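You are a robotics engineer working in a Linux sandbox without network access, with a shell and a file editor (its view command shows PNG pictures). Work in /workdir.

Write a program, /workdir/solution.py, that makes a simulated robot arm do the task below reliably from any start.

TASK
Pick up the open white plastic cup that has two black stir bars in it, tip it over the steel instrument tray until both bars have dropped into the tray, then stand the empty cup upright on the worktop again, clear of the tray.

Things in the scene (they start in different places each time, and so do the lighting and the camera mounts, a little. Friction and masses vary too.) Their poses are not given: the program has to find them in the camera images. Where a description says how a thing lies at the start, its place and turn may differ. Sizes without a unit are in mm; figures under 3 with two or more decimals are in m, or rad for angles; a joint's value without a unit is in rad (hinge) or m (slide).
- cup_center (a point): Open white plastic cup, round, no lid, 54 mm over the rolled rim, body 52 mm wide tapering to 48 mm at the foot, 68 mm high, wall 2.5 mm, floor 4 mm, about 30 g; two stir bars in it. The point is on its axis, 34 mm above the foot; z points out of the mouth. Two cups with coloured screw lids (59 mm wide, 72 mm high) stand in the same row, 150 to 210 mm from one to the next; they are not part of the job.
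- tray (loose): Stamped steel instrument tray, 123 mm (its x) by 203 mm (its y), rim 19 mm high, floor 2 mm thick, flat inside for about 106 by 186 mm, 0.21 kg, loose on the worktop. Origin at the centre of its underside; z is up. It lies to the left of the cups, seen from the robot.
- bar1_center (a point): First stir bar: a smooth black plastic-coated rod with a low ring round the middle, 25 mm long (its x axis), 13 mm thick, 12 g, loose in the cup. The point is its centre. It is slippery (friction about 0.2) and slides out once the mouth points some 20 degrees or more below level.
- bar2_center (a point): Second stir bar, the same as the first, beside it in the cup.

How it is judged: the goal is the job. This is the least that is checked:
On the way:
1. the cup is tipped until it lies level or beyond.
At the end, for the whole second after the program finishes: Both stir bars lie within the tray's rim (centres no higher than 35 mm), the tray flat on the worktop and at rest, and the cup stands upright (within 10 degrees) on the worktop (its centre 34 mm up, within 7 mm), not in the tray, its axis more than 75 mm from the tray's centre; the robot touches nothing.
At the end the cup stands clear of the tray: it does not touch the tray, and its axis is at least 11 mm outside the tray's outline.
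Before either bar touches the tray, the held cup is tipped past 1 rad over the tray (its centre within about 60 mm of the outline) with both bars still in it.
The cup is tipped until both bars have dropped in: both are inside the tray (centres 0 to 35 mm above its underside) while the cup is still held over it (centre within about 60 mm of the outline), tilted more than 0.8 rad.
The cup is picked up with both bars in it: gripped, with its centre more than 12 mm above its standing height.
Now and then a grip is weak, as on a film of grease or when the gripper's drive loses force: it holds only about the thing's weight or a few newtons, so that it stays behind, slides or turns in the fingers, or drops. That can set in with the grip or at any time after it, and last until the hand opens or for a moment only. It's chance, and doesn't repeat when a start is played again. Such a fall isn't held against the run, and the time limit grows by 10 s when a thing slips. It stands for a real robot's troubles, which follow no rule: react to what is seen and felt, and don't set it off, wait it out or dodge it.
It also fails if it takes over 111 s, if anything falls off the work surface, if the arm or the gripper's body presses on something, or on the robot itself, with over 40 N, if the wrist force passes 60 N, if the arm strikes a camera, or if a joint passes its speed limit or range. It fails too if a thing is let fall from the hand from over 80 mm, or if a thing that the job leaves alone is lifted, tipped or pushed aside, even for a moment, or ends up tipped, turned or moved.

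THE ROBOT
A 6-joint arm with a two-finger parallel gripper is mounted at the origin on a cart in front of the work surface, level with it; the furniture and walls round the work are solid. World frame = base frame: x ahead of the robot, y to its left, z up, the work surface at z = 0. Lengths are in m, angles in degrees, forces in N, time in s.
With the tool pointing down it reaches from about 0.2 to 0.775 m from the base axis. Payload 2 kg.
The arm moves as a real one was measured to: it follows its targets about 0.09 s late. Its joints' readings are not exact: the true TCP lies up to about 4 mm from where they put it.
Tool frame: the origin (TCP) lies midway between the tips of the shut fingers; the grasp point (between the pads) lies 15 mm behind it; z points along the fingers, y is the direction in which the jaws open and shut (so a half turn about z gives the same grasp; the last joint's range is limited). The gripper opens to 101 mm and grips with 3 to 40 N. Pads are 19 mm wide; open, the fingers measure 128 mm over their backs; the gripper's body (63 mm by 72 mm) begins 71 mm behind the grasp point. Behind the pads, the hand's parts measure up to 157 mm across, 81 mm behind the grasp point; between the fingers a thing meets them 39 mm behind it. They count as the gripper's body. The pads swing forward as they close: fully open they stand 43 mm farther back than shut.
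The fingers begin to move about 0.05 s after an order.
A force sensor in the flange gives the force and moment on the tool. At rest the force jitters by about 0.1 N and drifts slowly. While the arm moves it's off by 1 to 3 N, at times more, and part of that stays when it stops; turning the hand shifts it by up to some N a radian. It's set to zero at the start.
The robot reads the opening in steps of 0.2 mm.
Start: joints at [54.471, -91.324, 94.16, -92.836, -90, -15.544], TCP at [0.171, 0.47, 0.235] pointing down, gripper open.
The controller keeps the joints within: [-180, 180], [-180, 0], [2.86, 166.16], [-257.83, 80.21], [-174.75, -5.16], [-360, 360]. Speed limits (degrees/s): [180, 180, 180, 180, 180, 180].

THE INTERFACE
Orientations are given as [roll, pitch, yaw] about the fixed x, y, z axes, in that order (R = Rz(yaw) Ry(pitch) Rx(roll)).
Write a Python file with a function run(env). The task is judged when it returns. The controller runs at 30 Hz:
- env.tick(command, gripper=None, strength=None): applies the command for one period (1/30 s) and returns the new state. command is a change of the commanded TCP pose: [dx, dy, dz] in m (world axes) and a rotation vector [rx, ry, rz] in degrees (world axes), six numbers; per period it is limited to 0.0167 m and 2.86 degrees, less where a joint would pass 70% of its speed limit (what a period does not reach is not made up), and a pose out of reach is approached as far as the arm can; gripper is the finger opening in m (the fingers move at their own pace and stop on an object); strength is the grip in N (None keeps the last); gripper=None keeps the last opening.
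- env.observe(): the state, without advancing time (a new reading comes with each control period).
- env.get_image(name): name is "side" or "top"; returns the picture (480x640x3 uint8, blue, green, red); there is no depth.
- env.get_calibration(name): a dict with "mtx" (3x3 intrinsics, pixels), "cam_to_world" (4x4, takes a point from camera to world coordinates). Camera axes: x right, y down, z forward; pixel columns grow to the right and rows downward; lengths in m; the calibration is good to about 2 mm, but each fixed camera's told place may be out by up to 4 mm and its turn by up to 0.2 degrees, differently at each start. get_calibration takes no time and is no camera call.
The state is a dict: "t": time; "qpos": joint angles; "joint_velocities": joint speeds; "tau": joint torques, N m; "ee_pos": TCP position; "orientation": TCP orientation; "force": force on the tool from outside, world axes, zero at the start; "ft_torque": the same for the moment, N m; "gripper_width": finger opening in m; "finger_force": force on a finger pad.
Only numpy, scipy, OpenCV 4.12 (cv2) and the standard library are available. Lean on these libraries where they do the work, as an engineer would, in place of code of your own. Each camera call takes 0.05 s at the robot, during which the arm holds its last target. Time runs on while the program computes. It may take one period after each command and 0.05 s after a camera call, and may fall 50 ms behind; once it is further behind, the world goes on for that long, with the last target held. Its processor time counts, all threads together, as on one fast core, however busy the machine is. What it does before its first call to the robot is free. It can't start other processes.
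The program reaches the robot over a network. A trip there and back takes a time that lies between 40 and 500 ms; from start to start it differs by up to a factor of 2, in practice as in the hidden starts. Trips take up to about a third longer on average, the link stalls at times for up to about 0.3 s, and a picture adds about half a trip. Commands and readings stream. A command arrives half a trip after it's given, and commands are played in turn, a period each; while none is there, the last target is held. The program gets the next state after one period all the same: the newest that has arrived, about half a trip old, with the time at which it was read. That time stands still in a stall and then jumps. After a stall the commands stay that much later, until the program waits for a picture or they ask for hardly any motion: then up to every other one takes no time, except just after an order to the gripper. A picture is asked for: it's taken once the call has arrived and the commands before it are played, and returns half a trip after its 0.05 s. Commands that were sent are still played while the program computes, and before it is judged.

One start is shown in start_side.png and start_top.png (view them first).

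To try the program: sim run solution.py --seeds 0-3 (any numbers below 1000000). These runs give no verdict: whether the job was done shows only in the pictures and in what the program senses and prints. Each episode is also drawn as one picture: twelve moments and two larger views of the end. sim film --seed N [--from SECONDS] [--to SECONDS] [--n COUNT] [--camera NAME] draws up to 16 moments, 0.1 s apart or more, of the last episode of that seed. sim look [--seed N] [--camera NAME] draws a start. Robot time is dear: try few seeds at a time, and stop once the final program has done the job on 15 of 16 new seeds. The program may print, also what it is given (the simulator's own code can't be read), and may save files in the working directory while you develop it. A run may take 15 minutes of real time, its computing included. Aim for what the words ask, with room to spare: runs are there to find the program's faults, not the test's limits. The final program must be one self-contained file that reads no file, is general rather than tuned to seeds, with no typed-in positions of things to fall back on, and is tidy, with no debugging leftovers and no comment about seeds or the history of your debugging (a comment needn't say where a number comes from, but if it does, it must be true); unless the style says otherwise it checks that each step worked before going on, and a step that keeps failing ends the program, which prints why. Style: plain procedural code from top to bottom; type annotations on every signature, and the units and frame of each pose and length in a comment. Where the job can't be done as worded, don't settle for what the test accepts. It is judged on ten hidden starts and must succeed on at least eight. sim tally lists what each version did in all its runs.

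View /workdir/start_side.png

View /workdir/start_top.png

```bash
cd /workdir; ls -la; sim --help; sim run --help; sim look --help; sim film --help; nproc; python3 -V
```

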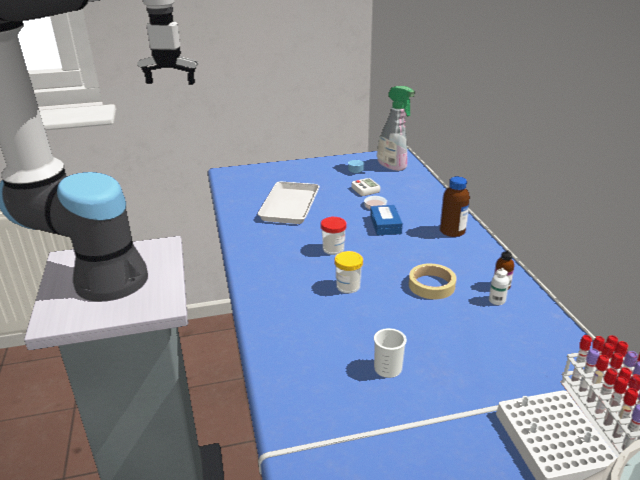

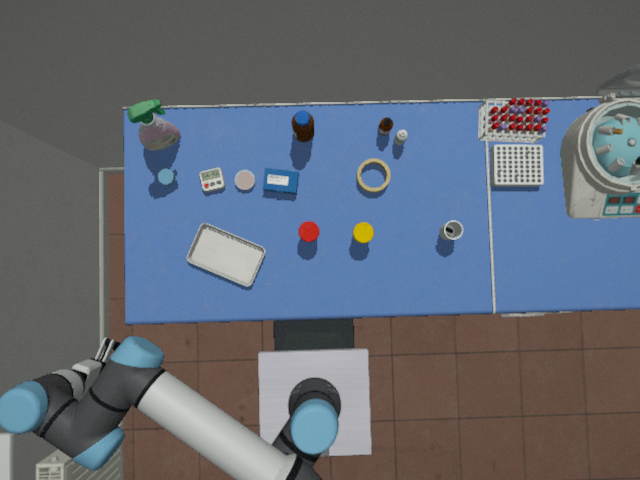

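```text
total 896
drwxr-xr-x  3 agent agent   4096 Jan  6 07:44 .
drwxr-xr-x 23 root  root    4096 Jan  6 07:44 ..
drwxr-xr-x  2 agent agent   4096 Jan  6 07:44 pics
-rw-r--r--  1 agent agent 447307 Jan  1  1970 start_side.png
-rw-r--r--  1 agent agent 451609 Jan  1  1970 start_top.png
usage: sim [-h] {run,look,film,tally} ...

positional arguments:
  {run,look,film,tally}

options:
  -h, --help            show this help message and exit
usage: sim run [-h] [--seeds SEEDS] [--film] program

positional arguments:
  program

options:
  -h, --help     show this help message and exit
  --seeds SEEDS
  --film
usage: sim look [-h] [--seed SEED] [--camera CAMERA]

options:
  -h, --help       show this help message and exit
  --seed SEED
  --camera CAMERA
usage: sim film [-h] [--seed SEED] [--from START] [--to STOP] [--n N]
                [--camera CAMERA]

options:
  -h, --help       show this help message and exit
  --seed SEED
  --from START
  --to STOP
  --n N
  --camera CAMERA
4
Python 3.13.15
```

```bash
cd /workdir; for s in 0 1 2; do sim look --seed $s; done; sim look --seed 0 --camera top; ls -la pics; python3 -c "import cv2,scipy,numpy;print(cv2.__version__,scipy.__version__)"; pip list 2>/dev/null
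```

```text
picture: /workdir/pics/look_1.png
picture: /workdir/pics/look_2.png
picture: /workdir/pics/look_3.png
picture: /workdir/pics/look_4.png
total 1760
drwxr-xr-x 2 agent agent   4096 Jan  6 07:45 .
drwxr-xr-x 3 agent agent   4096 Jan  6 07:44 ..
-rw-r--r-- 1 agent agent 445467 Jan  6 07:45 look_1.png
-rw-r--r-- 1 agent agent 450694 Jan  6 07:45 look_2.png
-rw-r--r-- 1 agent agent 450123 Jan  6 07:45 look_3.png
-rw-r--r-- 1 agent agent 441227 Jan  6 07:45 look_4.png
4.12.0 1.16.1
```

```bash
cd /workdir; mkdir -p data; cat > capture.py <<'E'
import numpy as np, cv2, pickle, os, time
def run(env):
    d={n:env.get_calibration(n) for n in ("side","top")}
    d['s']=env.observe()
    for n in ("side","top"):
        d['i'+n]=[env.get_image(n) for _ in range(2)]
    d['s2']=env.observe()
    k=len(os.listdir('/workdir/data'))
    pickle.dump(d,open('/workdir/data/%d_%d.pkl'%(k,os.getpid()),'wb'))
    print(k,{k:v for k,v in d.items() if k[0]!='i'})
E
time sim run capture.py --seeds 0-1; ls data pics
```

View /workdir/pics/look_2.png

View /workdir/pics/look_4.png

```text
seed 0: ran (3.77 s)
  peaks (forces smoothed over 0.04 s; joint_speed as a share of its limit): {'wrist_N': 0.03, 'joint_speed': 0.0}
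  printed:
    1 {'side': {'mtx': array([[591.00856522,   0.        , 324.81819744],
           [  0.        , 591.00856522, 240.52326334],
           [  0.        ,   0.        ,   1.        ]]), 'cam_to_world': array([[ 0.96683168, -0.14686668,  0.20896572,  0.17766224],
           [-0.25471614, -0.49396803,  0.83133343, -1.119627  ],
           [-0.0188728 , -0.85698644, -0.51499326,  0.72928482],
           [ 0.        ,  0.        ,  0.        ,  1.        ]])}, 'top': {'mtx': array([[481.93484137,   0.        , 321.85147038],
           [  0.        , 481.93484137, 247.00714063],
           [  0.        ,   0.        ,   1.        ]]), 'cam_to_world': array([[ 0.0041077 , -0.99789129,  0.06477731,  0.38118203],
           [-0.99999017, -0.00420735, -0.00140201, -0.00377069],
           [ 0.00167159, -0.06477091, -0.99789876,  1.3852729 ],
           [ 0.        ,  0.        ,  0.        ,  1.        ]])}, 's': {'t': 0.0, 'qpos': array([ 54.47041003, -91.32374297,  94.16125915, -92.83635155,
           -90.00021046, -15.54617845]), 'joint_velocities': array([ 0.06833451, -0.04193247, -0.14139833, -0.04306098, -0.10953036,
           -0.01758431]), 'tau': array([ 3.27954579e-02, -2.12594650e+01, -2.25170065e+01, -2.44953388e+00,
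           -3.63578762e-03,  1.63329333e-02]), 'ee_pos': array([0.17087358, 0.4698802 , 0.23498207]), 'orientation': array([-1.79999891e+02,  1.17843713e-03,  7.00165885e+01]), 'force': array([0., 0., 0.]), 'ft_torque': array([-3.20908995e-05, -4.51529208e-04,  2.73134714e-04]), 'finger_force': 0.0, 'gripper_width': 0.100776}, 's2': {'t': 2.275, 'qpos': array([ 54.47178513, -91.32305542,  94.1605716 , -92.835664  ,
           -89.99952291, -15.54342825]), 'joint_velocities': array([-0.02012206, -0.00458241, -0.09313481, -0.14454318, -0.15572552,
           -0.04253256]), 'tau': array([ 4.50292459e-03, -2.13383176e+01, -2.25388590e+01, -2.40165964e+00,
           -2.40900136e-02,  4.96868056e-02]), 'ee_pos': array([0.17085968, 0.46988752, 0.23498099]), 'orientation': array([-1.79999044e+02,  1.65660471e-03,  7.00152134e+01]), 'force': array([ 0.00810236,  0.30112259, -0.07461943]), 'ft_torque': array([ 7.51972294e-05, -5.80136982e-03, -1.27434201e-03]), 'finger_force': 0.0, 'gripper_width': 0.100776}}
seed 1: ran (3.53 s)
  peaks (forces smoothed over 0.04 s; joint_speed as a share of its limit): {'wrist_N': 0.03, 'joint_speed': 0.0}
  printed:
    0 {'side': {'mtx': array([[591.00856522,   0.        , 324.81819744],
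           [  0.        , 591.00856522, 240.52326334],
           [  0.        ,   0.        ,   1.        ]]), 'cam_to_world': array([[ 0.97139165, -0.13592661,  0.1947363 ,  0.19518875],
           [-0.23732194, -0.5253976 ,  0.81708975, -1.11442749],
           [-0.00875025, -0.83992936, -0.5426252 ,  0.75224703],
           [ 0.        ,  0.        ,  0.        ,  1.        ]])}, 'top': {'mtx': array([[481.93484137,   0.        , 321.85147038],
           [  0.        , 481.93484137, 247.00714063],
           [  0.        ,   0.        ,   1.        ]]), 'cam_to_world': array([[-0.01938035, -0.99899577,  0.04039626,  0.38343181],
           [-0.99978827,  0.01908464, -0.00769324, -0.01521625],
           [ 0.00691457, -0.04053681, -0.99915412,  1.38237713],
           [ 0.        ,  0.        ,  0.        ,  1.        ]])}, 's': {'t': 0.0, 'qpos': array([ 54.47109758, -91.32305542,  94.15988405, -92.83703909,
           -90.00021046, -15.5441158 ]), 'joint_velocities': array([-0.02608741,  0.0246284 , -0.12125976,  0.00808377,  0.15321638,
            0.10155448]), 'tau': array([  0.04162438, -21.3128534 , -22.49685584,  -2.44348758,
             0.04135441,   0.03796137]), 'ee_pos': array([0.17087569, 0.4698931 , 0.23498929]), 'orientation': array([ 1.79999741e+02, -1.46362583e-04,  7.00152134e+01]), 'force': array([0., 0., 0.]), 'ft_torque': array([0.00523348, 0.00348879, 0.00197203]), 'finger_force': 0.0, 'gripper_width': 0.100776}, 's2': {'t': 2.0333, 'qpos': array([ 54.47247268, -91.32374297,  94.1605716 , -92.83497645,
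           -89.99952291, -15.54342825]), 'joint_velocities': array([0.01447495, 0.1014197 , 0.03160822, 0.03838603, 0.07123279,
           0.04795685]), 'tau': array([ 2.94478766e-02, -2.13169586e+01, -2.24966815e+01, -2.44112724e+00,
            3.35052776e-03,  1.93252684e-03]), 'ee_pos': array([0.17085122, 0.46988561, 0.23498557]), 'orientation': array([-1.79999044e+02,  1.65660471e-03,  7.00159009e+01]), 'force': array([0.15829715, 0.01252361, 0.04965118]), 'ft_torque': array([ 0.00501708, -0.00251038,  0.00292393]), 'finger_force': 0.0, 'gripper_width': 0.100776}}
2 run
data:
0_922.pkl
1_923.pkl

pics:
look_1.png
look_2.png
look_3.png
look_4.png

real	0m5.473s
user	0m0.030s
sys	0m0.004s
```

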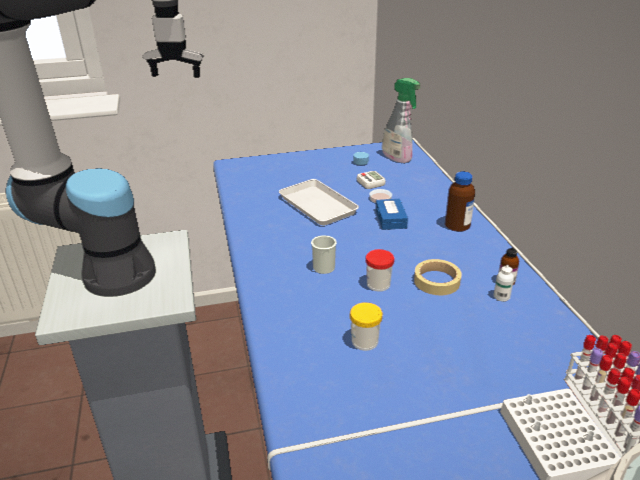

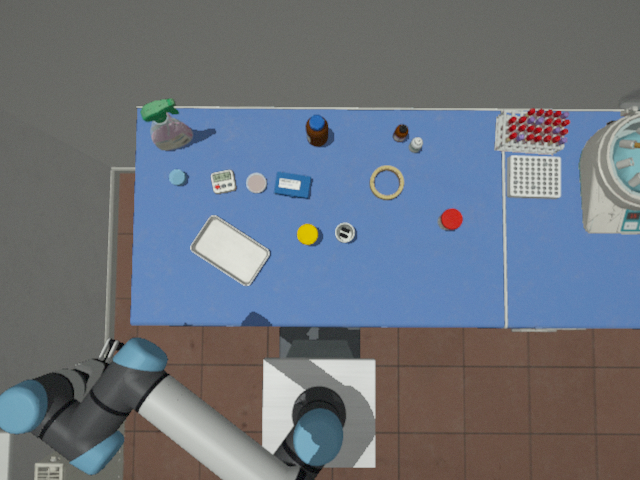

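```bash
cd /workdir; for s in $(seq 2 21); do sim look --seed $s --camera top >/dev/null; done; ls pics; python3 -c "
import cv2,numpy as np
ims=[cv2.imread('pics/look_%d.png'%i)[90:340,110:530] for i in range(5,25)]
cv2.imwrite('m.png',np.vstack([np.hstack(ims[i*4:i*4+4]) for i in range(5)]))"
```

View /workdir/m.png

```text
look_1.png
look_10.png
look_11.png
look_12.png
look_13.png
look_14.png
look_15.png
look_16.png
look_17.png
look_18.png
look_19.png
look_2.png
look_20.png
look_21.png
look_22.png
look_23.png
look_24.png
look_3.png
look_4.png
look_5.png
look_6.png
look_7.png
look_8.png
look_9.png
```

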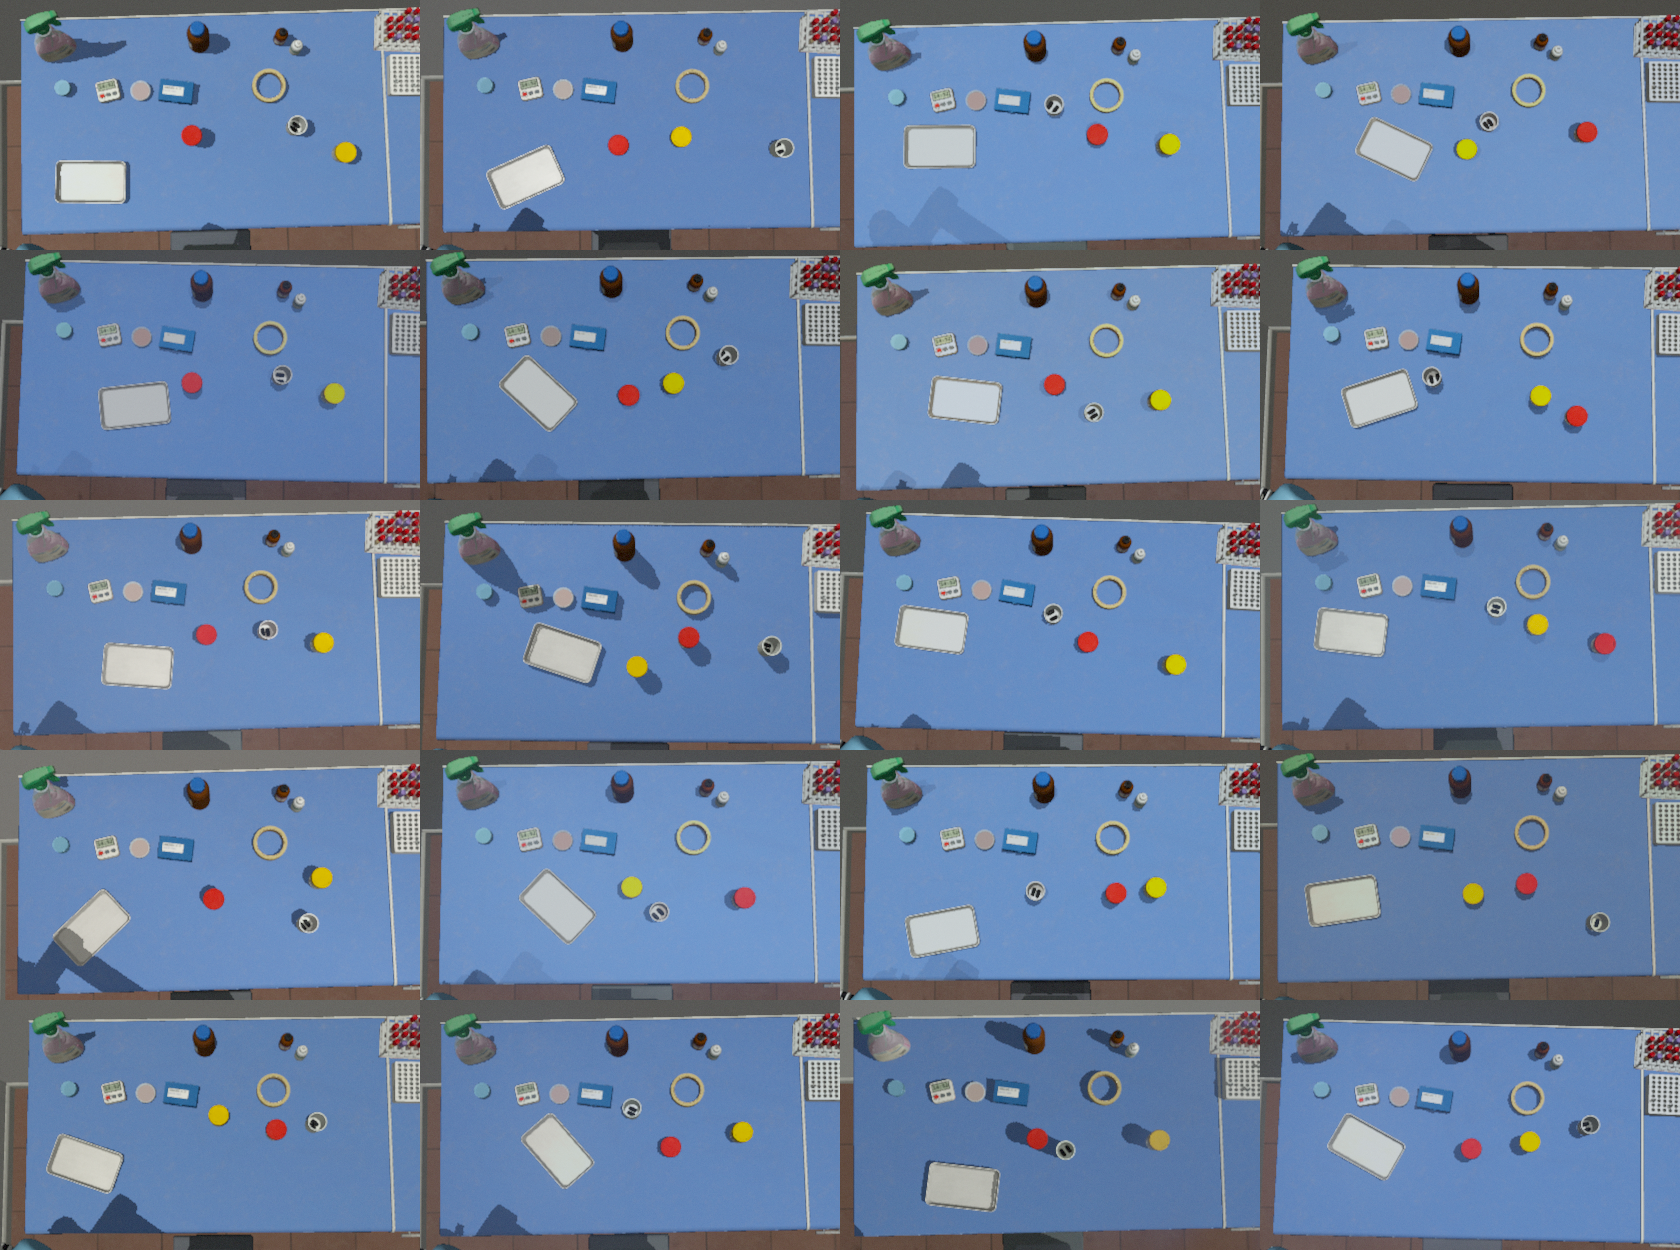

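```bash
cd /workdir; rm data/*; cat > capture.py <<'E'
import numpy as np, cv2, pickle, os, time
def run(env):
    d={n:env.get_calibration(n) for n in ("side","top")}
    for n in ("side","top"):
        d['i'+n]=env.get_image(n)
    k='%.3f'%d['top']['cam_to_world'][0,3]+'_%.3f'%d['top']['cam_to_world'][1,3]
    pickle.dump(d,open('/workdir/data/%s.pkl'%k,'wb'))
    print(k)
E
for s in 0 3 4 6 9 11 14 20; do sim run capture.py --seeds $s > o.txt; k=$(grep -A1 printed o.txt | tail -1 | tr -d ' '); mv data/$k.pkl data/s$s.pkl; done; ls data
python3 -c "
import cv2,numpy as np,pickle
r=[]
for s in (0,14,20):
  d=pickle.load(open('data/s%d.pkl'%s,'rb'))
  r.append(np.hstack([cv2.resize(d['itop'][150:330,150:490],None,fx=3,fy=3,interpolation=cv2.INTER_NEAREST),cv2.resize(d['iside'][170:350,230:490],None,fx=3,fy=3,interpolation=cv2.INTER_NEAREST)]))
cv2.imwrite('m.png',np.vstack(r))"
```

View /workdir/m.png

```text
s0.pkl
s11.pkl
s14.pkl
s20.pkl
s3.pkl
s4.pkl
s6.pkl
s9.pkl
```

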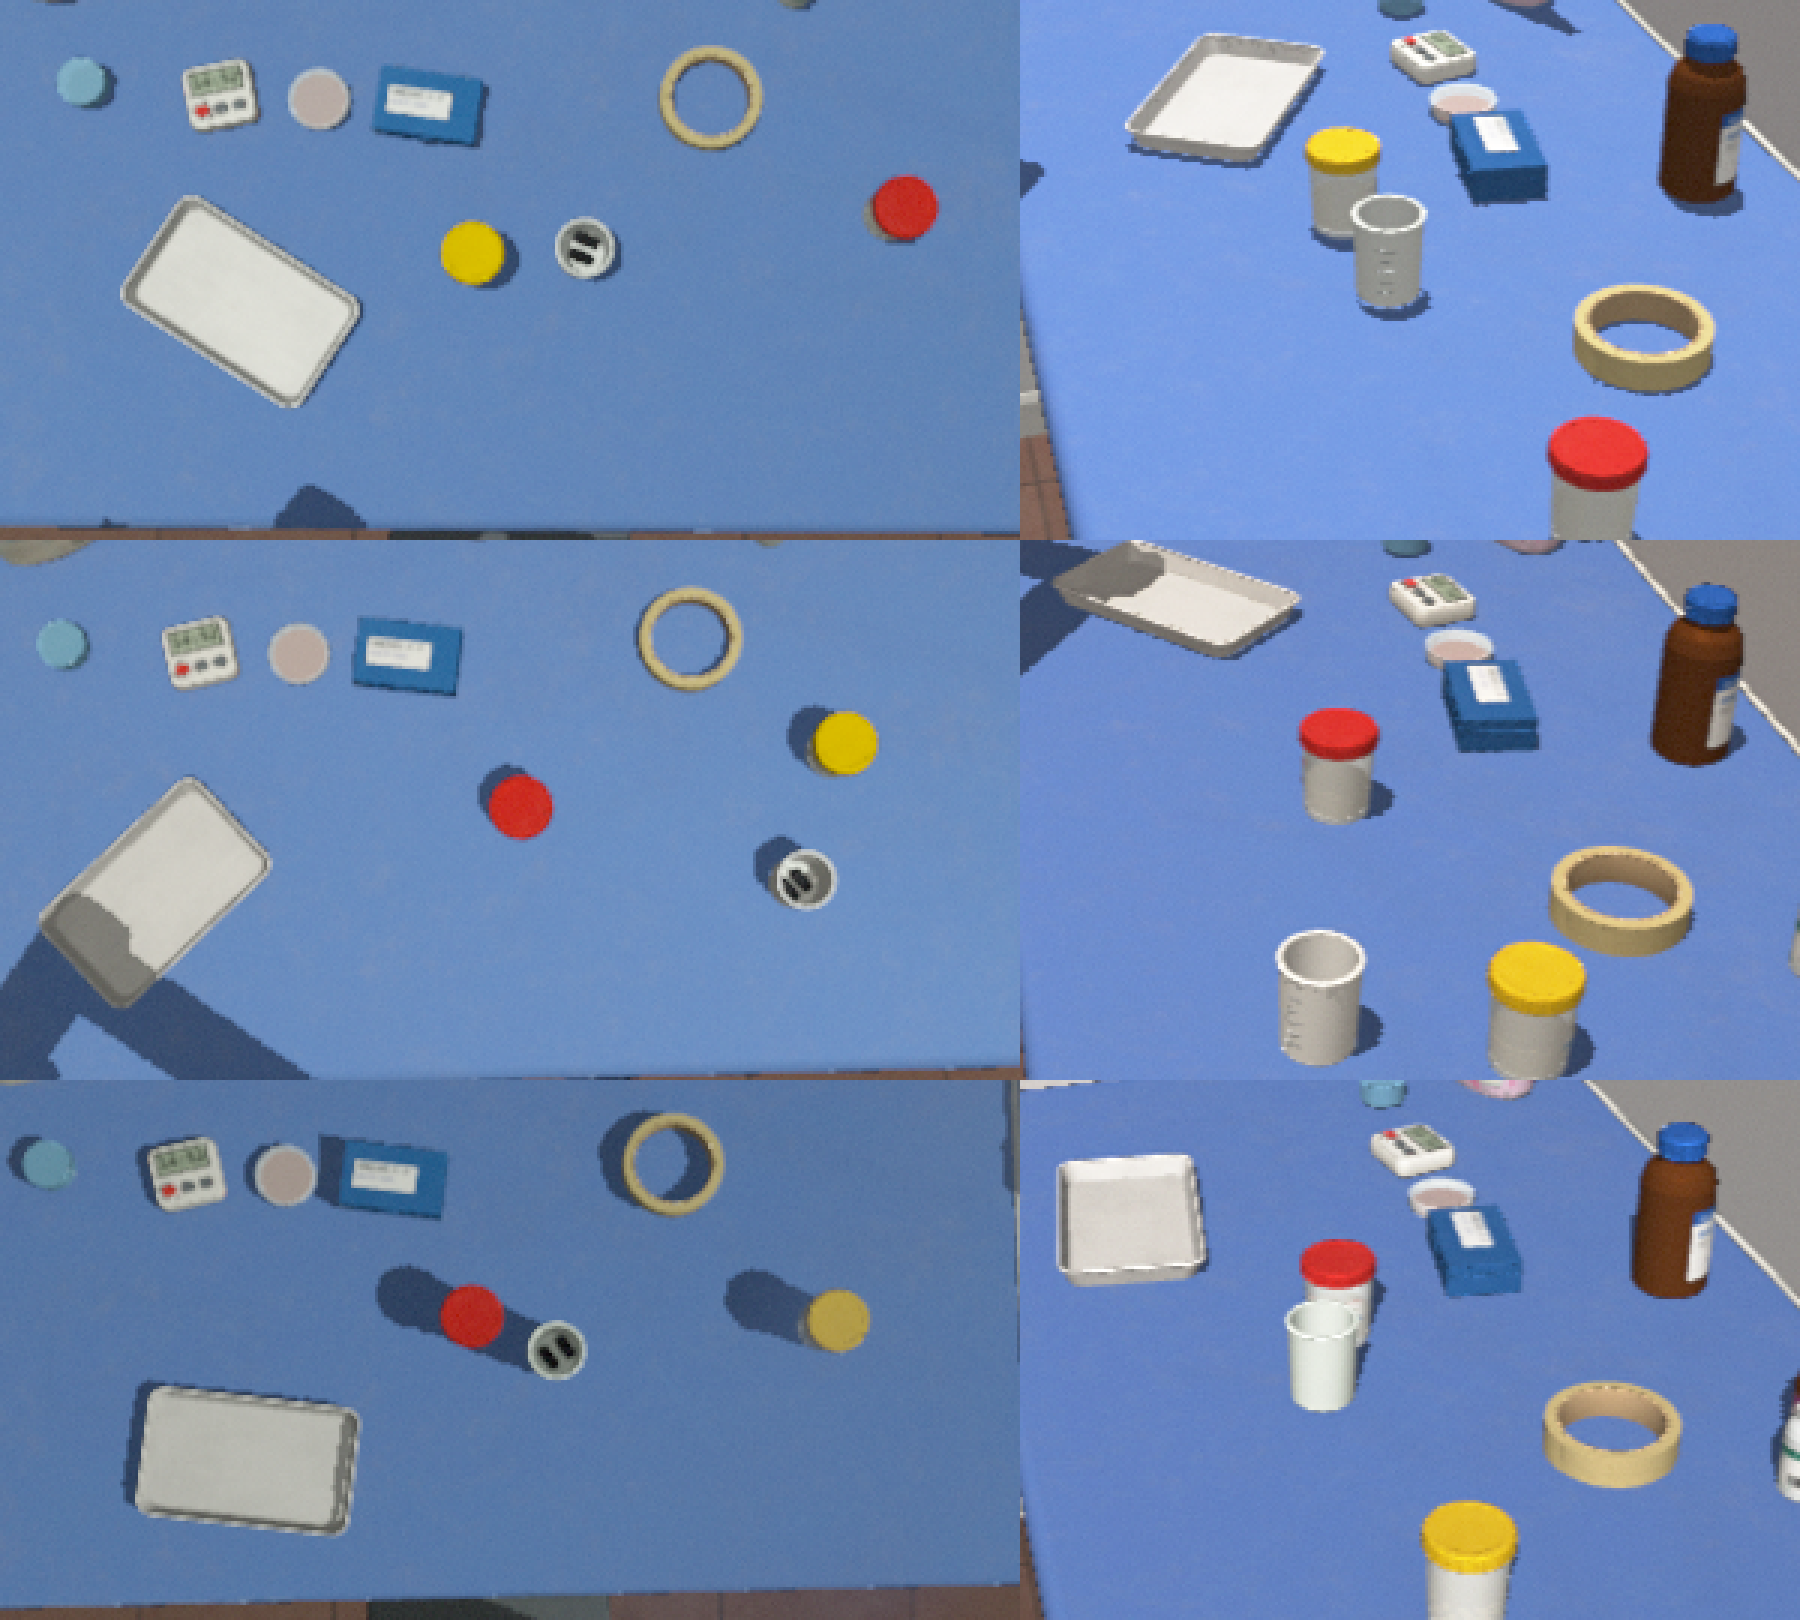

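```bash
cd /workdir; cat > t.py <<'E'
import cv2,numpy as np,pickle,glob
rows=[]
for s in (0,14,20,6):
  d=pickle.load(open('data/s%d.pkl'%s,'rb'))
  r=[]
  for n,c in (('itop',np.s_[90:340,120:520]),('iside',np.s_[120:370,200:600])):
    h=cv2.cvtColor(cv2.GaussianBlur(d[n],(3,3),0.6),cv2.COLOR_BGR2HSV)[c]
    print(s,n,np.median(h.reshape(-1,3),0), np.median(d[n][c].reshape(-1,3),0))
    r+= [cv2.applyColorMap(np.clip((h[...,0].astype(int)-95)*10,0,255).astype(np.uint8),cv2.COLORMAP_JET),cv2.applyColorMap(h[...,1],cv2.COLORMAP_JET)]
  rows.append(np.hstack(r))
cv2.imwrite('m.png',np.vstack(rows))
from scipy.spatial.transform import Rotation as R
D=[.1625,0,0,.1333,.0997,.0996];A=[0,-.425,-.3922,0,0,0];AL=np.radians([90,0,0,90,-90,0])
q=np.radians([54.471,-91.324,94.16,-92.836,-90,-15.544])
T=np.diag([-1.,-1,1,1])
for i in range(6):
  c,s,ca,sa=np.cos(q[i]),np.sin(q[i]),np.cos(AL[i]),np.sin(AL[i])
  T=T@np.array([[c,-s*ca,s*sa,A[i]*c],[s,c*ca,-c*sa,A[i]*s],[0,sa,ca,D[i]],[0,0,0,1]])
print(T,R.from_matrix(T[:3,:3]).as_euler('xyz',degrees=True))
E
python3 t.py
```

View /workdir/m.png

```text
0 itop [107. 116. 181.] [181. 133. 100.]
0 iside [109. 115. 218.] [217. 152. 123.]
14 itop [108. 111. 185.] [185. 138. 107.]
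14 iside [110. 111. 189.] [174.5 137.  112. ]
20 itop [108. 118. 162.] [162. 118.  88.]
20 iside [110. 113. 188.] [188. 132. 105.]
6 itop [108. 121. 181.] [181. 129.  94.]
6 iside [111. 118. 202.] [188. 149. 115.]
[[ 9.39782129e-01 -3.41774121e-01 -1.02167861e-16  1.71382294e-01]
 [-3.41774121e-01 -9.39782129e-01  6.48704069e-17  4.69398694e-01]
 [-1.19043968e-16 -2.90126141e-17 -1.00000000e+00  4.68381525e-01]
 [ 0.00000000e+00  0.00000000e+00  0.00000000e+00  1.00000000e+00]] [ 1.80000000e+02  2.54444375e-14 -1.99850000e+01]
```

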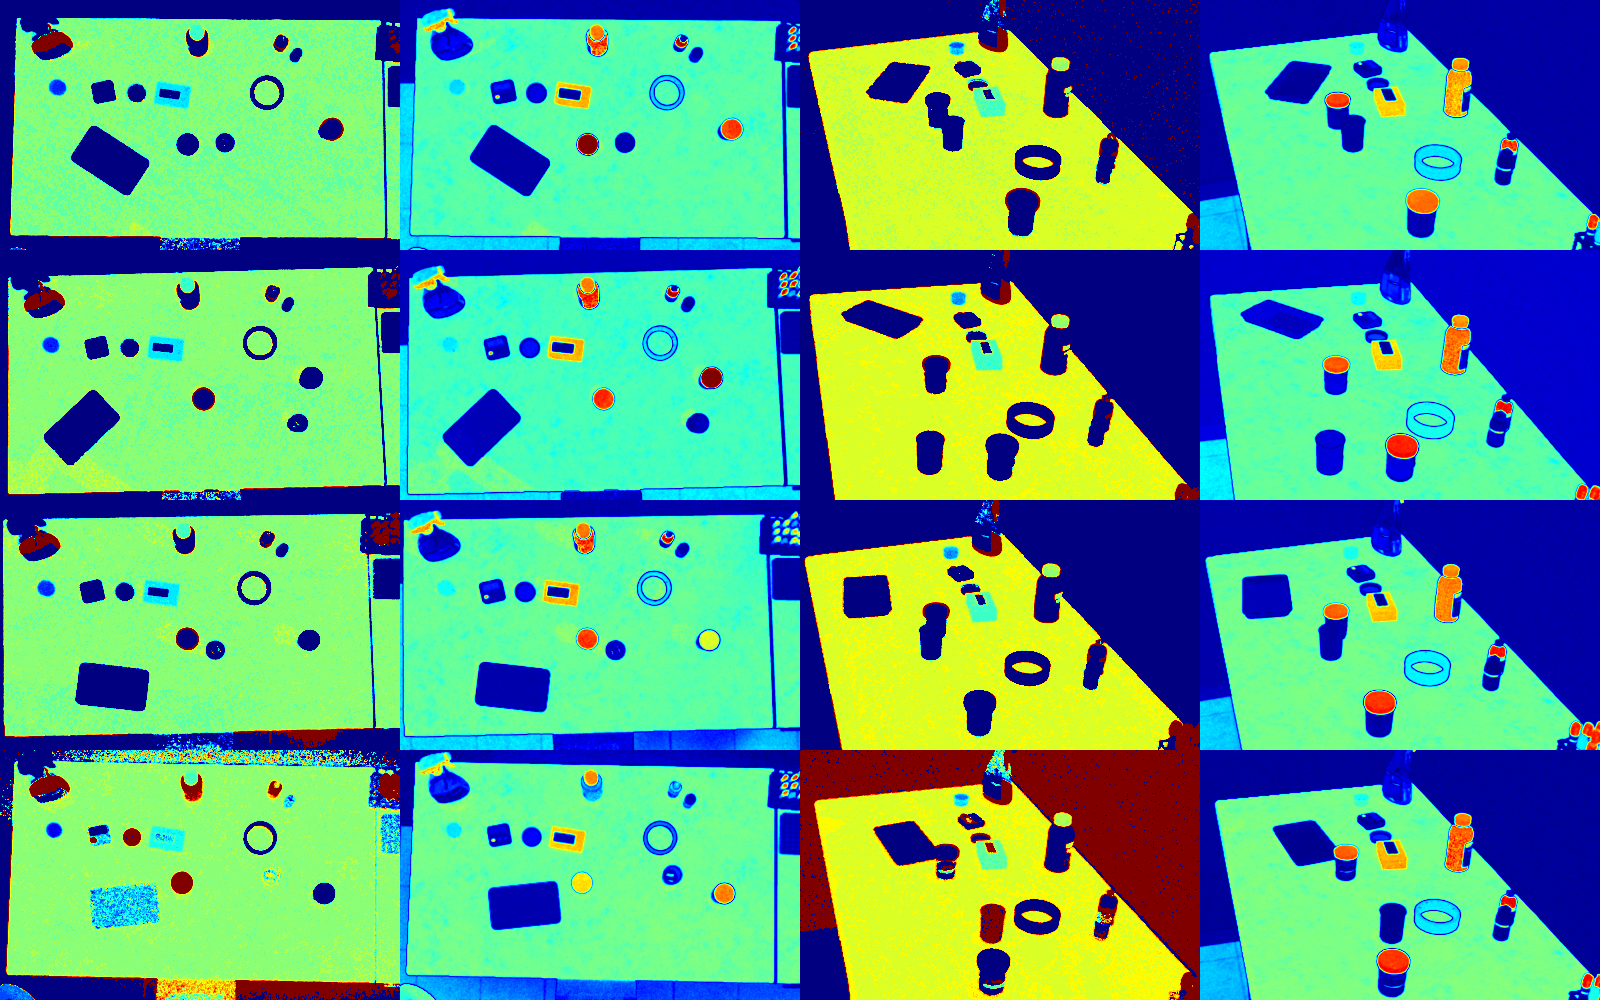

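```bash
cd /workdir; cat > probe.py <<'E'
import numpy as np, cv2, pickle
from scipy.spatial.transform import Rotation as R
def go(env,p,e,n):
    s=env.observe(); p0=s['ee_pos']; r=(R.from_euler('xyz',e,degrees=True)*R.from_euler('xyz',s['orientation'],degrees=True).inv()).as_rotvec(degrees=True)
    u=np.linspace(0,1,n+1);u=np.diff(3*u*u-2*u**3)
    for k in u: env.tick(np.r_[(p-p0)*k,r*k])
    for i in range(25): env.tick(np.zeros(6))
def run(env):
    go(env,np.array([.45,0,.33]),[180,0,40],70)
    go(env,np.array([.36,-.6,.36]),[180,-25,-100+180+0],70)
    out=[]
    c=env.get_calibration('side')
    for w in (.101,.08,.051,0):
        for i in range(45):
            s=env.tick(np.zeros(6),w,25)
            if w==0 and i%3==0: print(round(s['t'],2),s['gripper_width'],s['finger_force'])
        out.append((s,env.get_image('side')))
    go(env,np.array([.36,-.6,.36]),[180,0,-10],60)
    for i in range(40): s=env.tick(np.zeros(6),.051)
    out.append((s,env.get_image('side')))
    pickle.dump((c,out),open('/workdir/data/hand.pk','wb'))
E
sim run probe.py --seeds 0; python3 -c "
import cv2,numpy as np,pickle
from scipy.spatial.transform import Rotation as R
c,out=pickle.load(open('data/hand.pk','rb'))
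W=np.linalg.inv(c['cam_to_world']);r=[]
def pr(p):
  q=c['mtx']@(W[:3,:3]@p+W[:3,3]);return q[:2]/q[2]
for k,(s,im) in enumerate(out):
  M=R.from_euler('xyz',s['orientation'],degrees=True).as_matrix();p=s['ee_pos']
  u=pr(p).astype(int);o=u-[100,200];o=np.maximum(o,0)
  a=cv2.resize(im[o[1]:o[1]+230,o[0]:o[0]+200],None,fx=3,fy=3,interpolation=cv2.INTER_CUBIC);a=(255*(a/255)**.6).astype(np.uint8)
  for z in range(0,160,10):
    for y in range(-80,81,20):
      v=(pr(p+M@(np.array([0,y,-z] if k<4 else [y,0,-z]))/1000)-o+.5)*3
      cv2.circle(a,tuple(map(int,v)),2,(0,0,255) if z%50==0 else (0,255,0),-1)
  r.append(a)
r.append(r[-1]*0)
cv2.imwrite('m.png',np.vstack([np.hstack(r[:3]),np.hstack(r[3:])]))"
```

View /workdir/m.png

```text
seed 0: ran (20.96 s)
  peaks (forces smoothed over 0.04 s; joint_speed as a share of its limit): {'wrist_N': 3.04, 'joint_speed': 0.7}
  printed:
    12.58 0.05092 0.0
    12.7 0.05092 0.0
    12.81 0.05092 0.0
    12.92 0.05092 0.0
    13.02 0.05092 0.0
    13.08 0.046968 0.0
    13.22 0.029032000000000002 0.0
    13.32 0.016416 0.0
    13.43 0.003648 0.0
    13.48 0.0 0.0
    13.62 -0.0 0.0
    13.71 -0.0 0.0
    13.81 -0.0 0.0
    13.9 -0.0 0.0
    14.01 -0.0 0.0
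seed 0 drawn, picture: /workdir/pics/film_11_0.png
1 run
```

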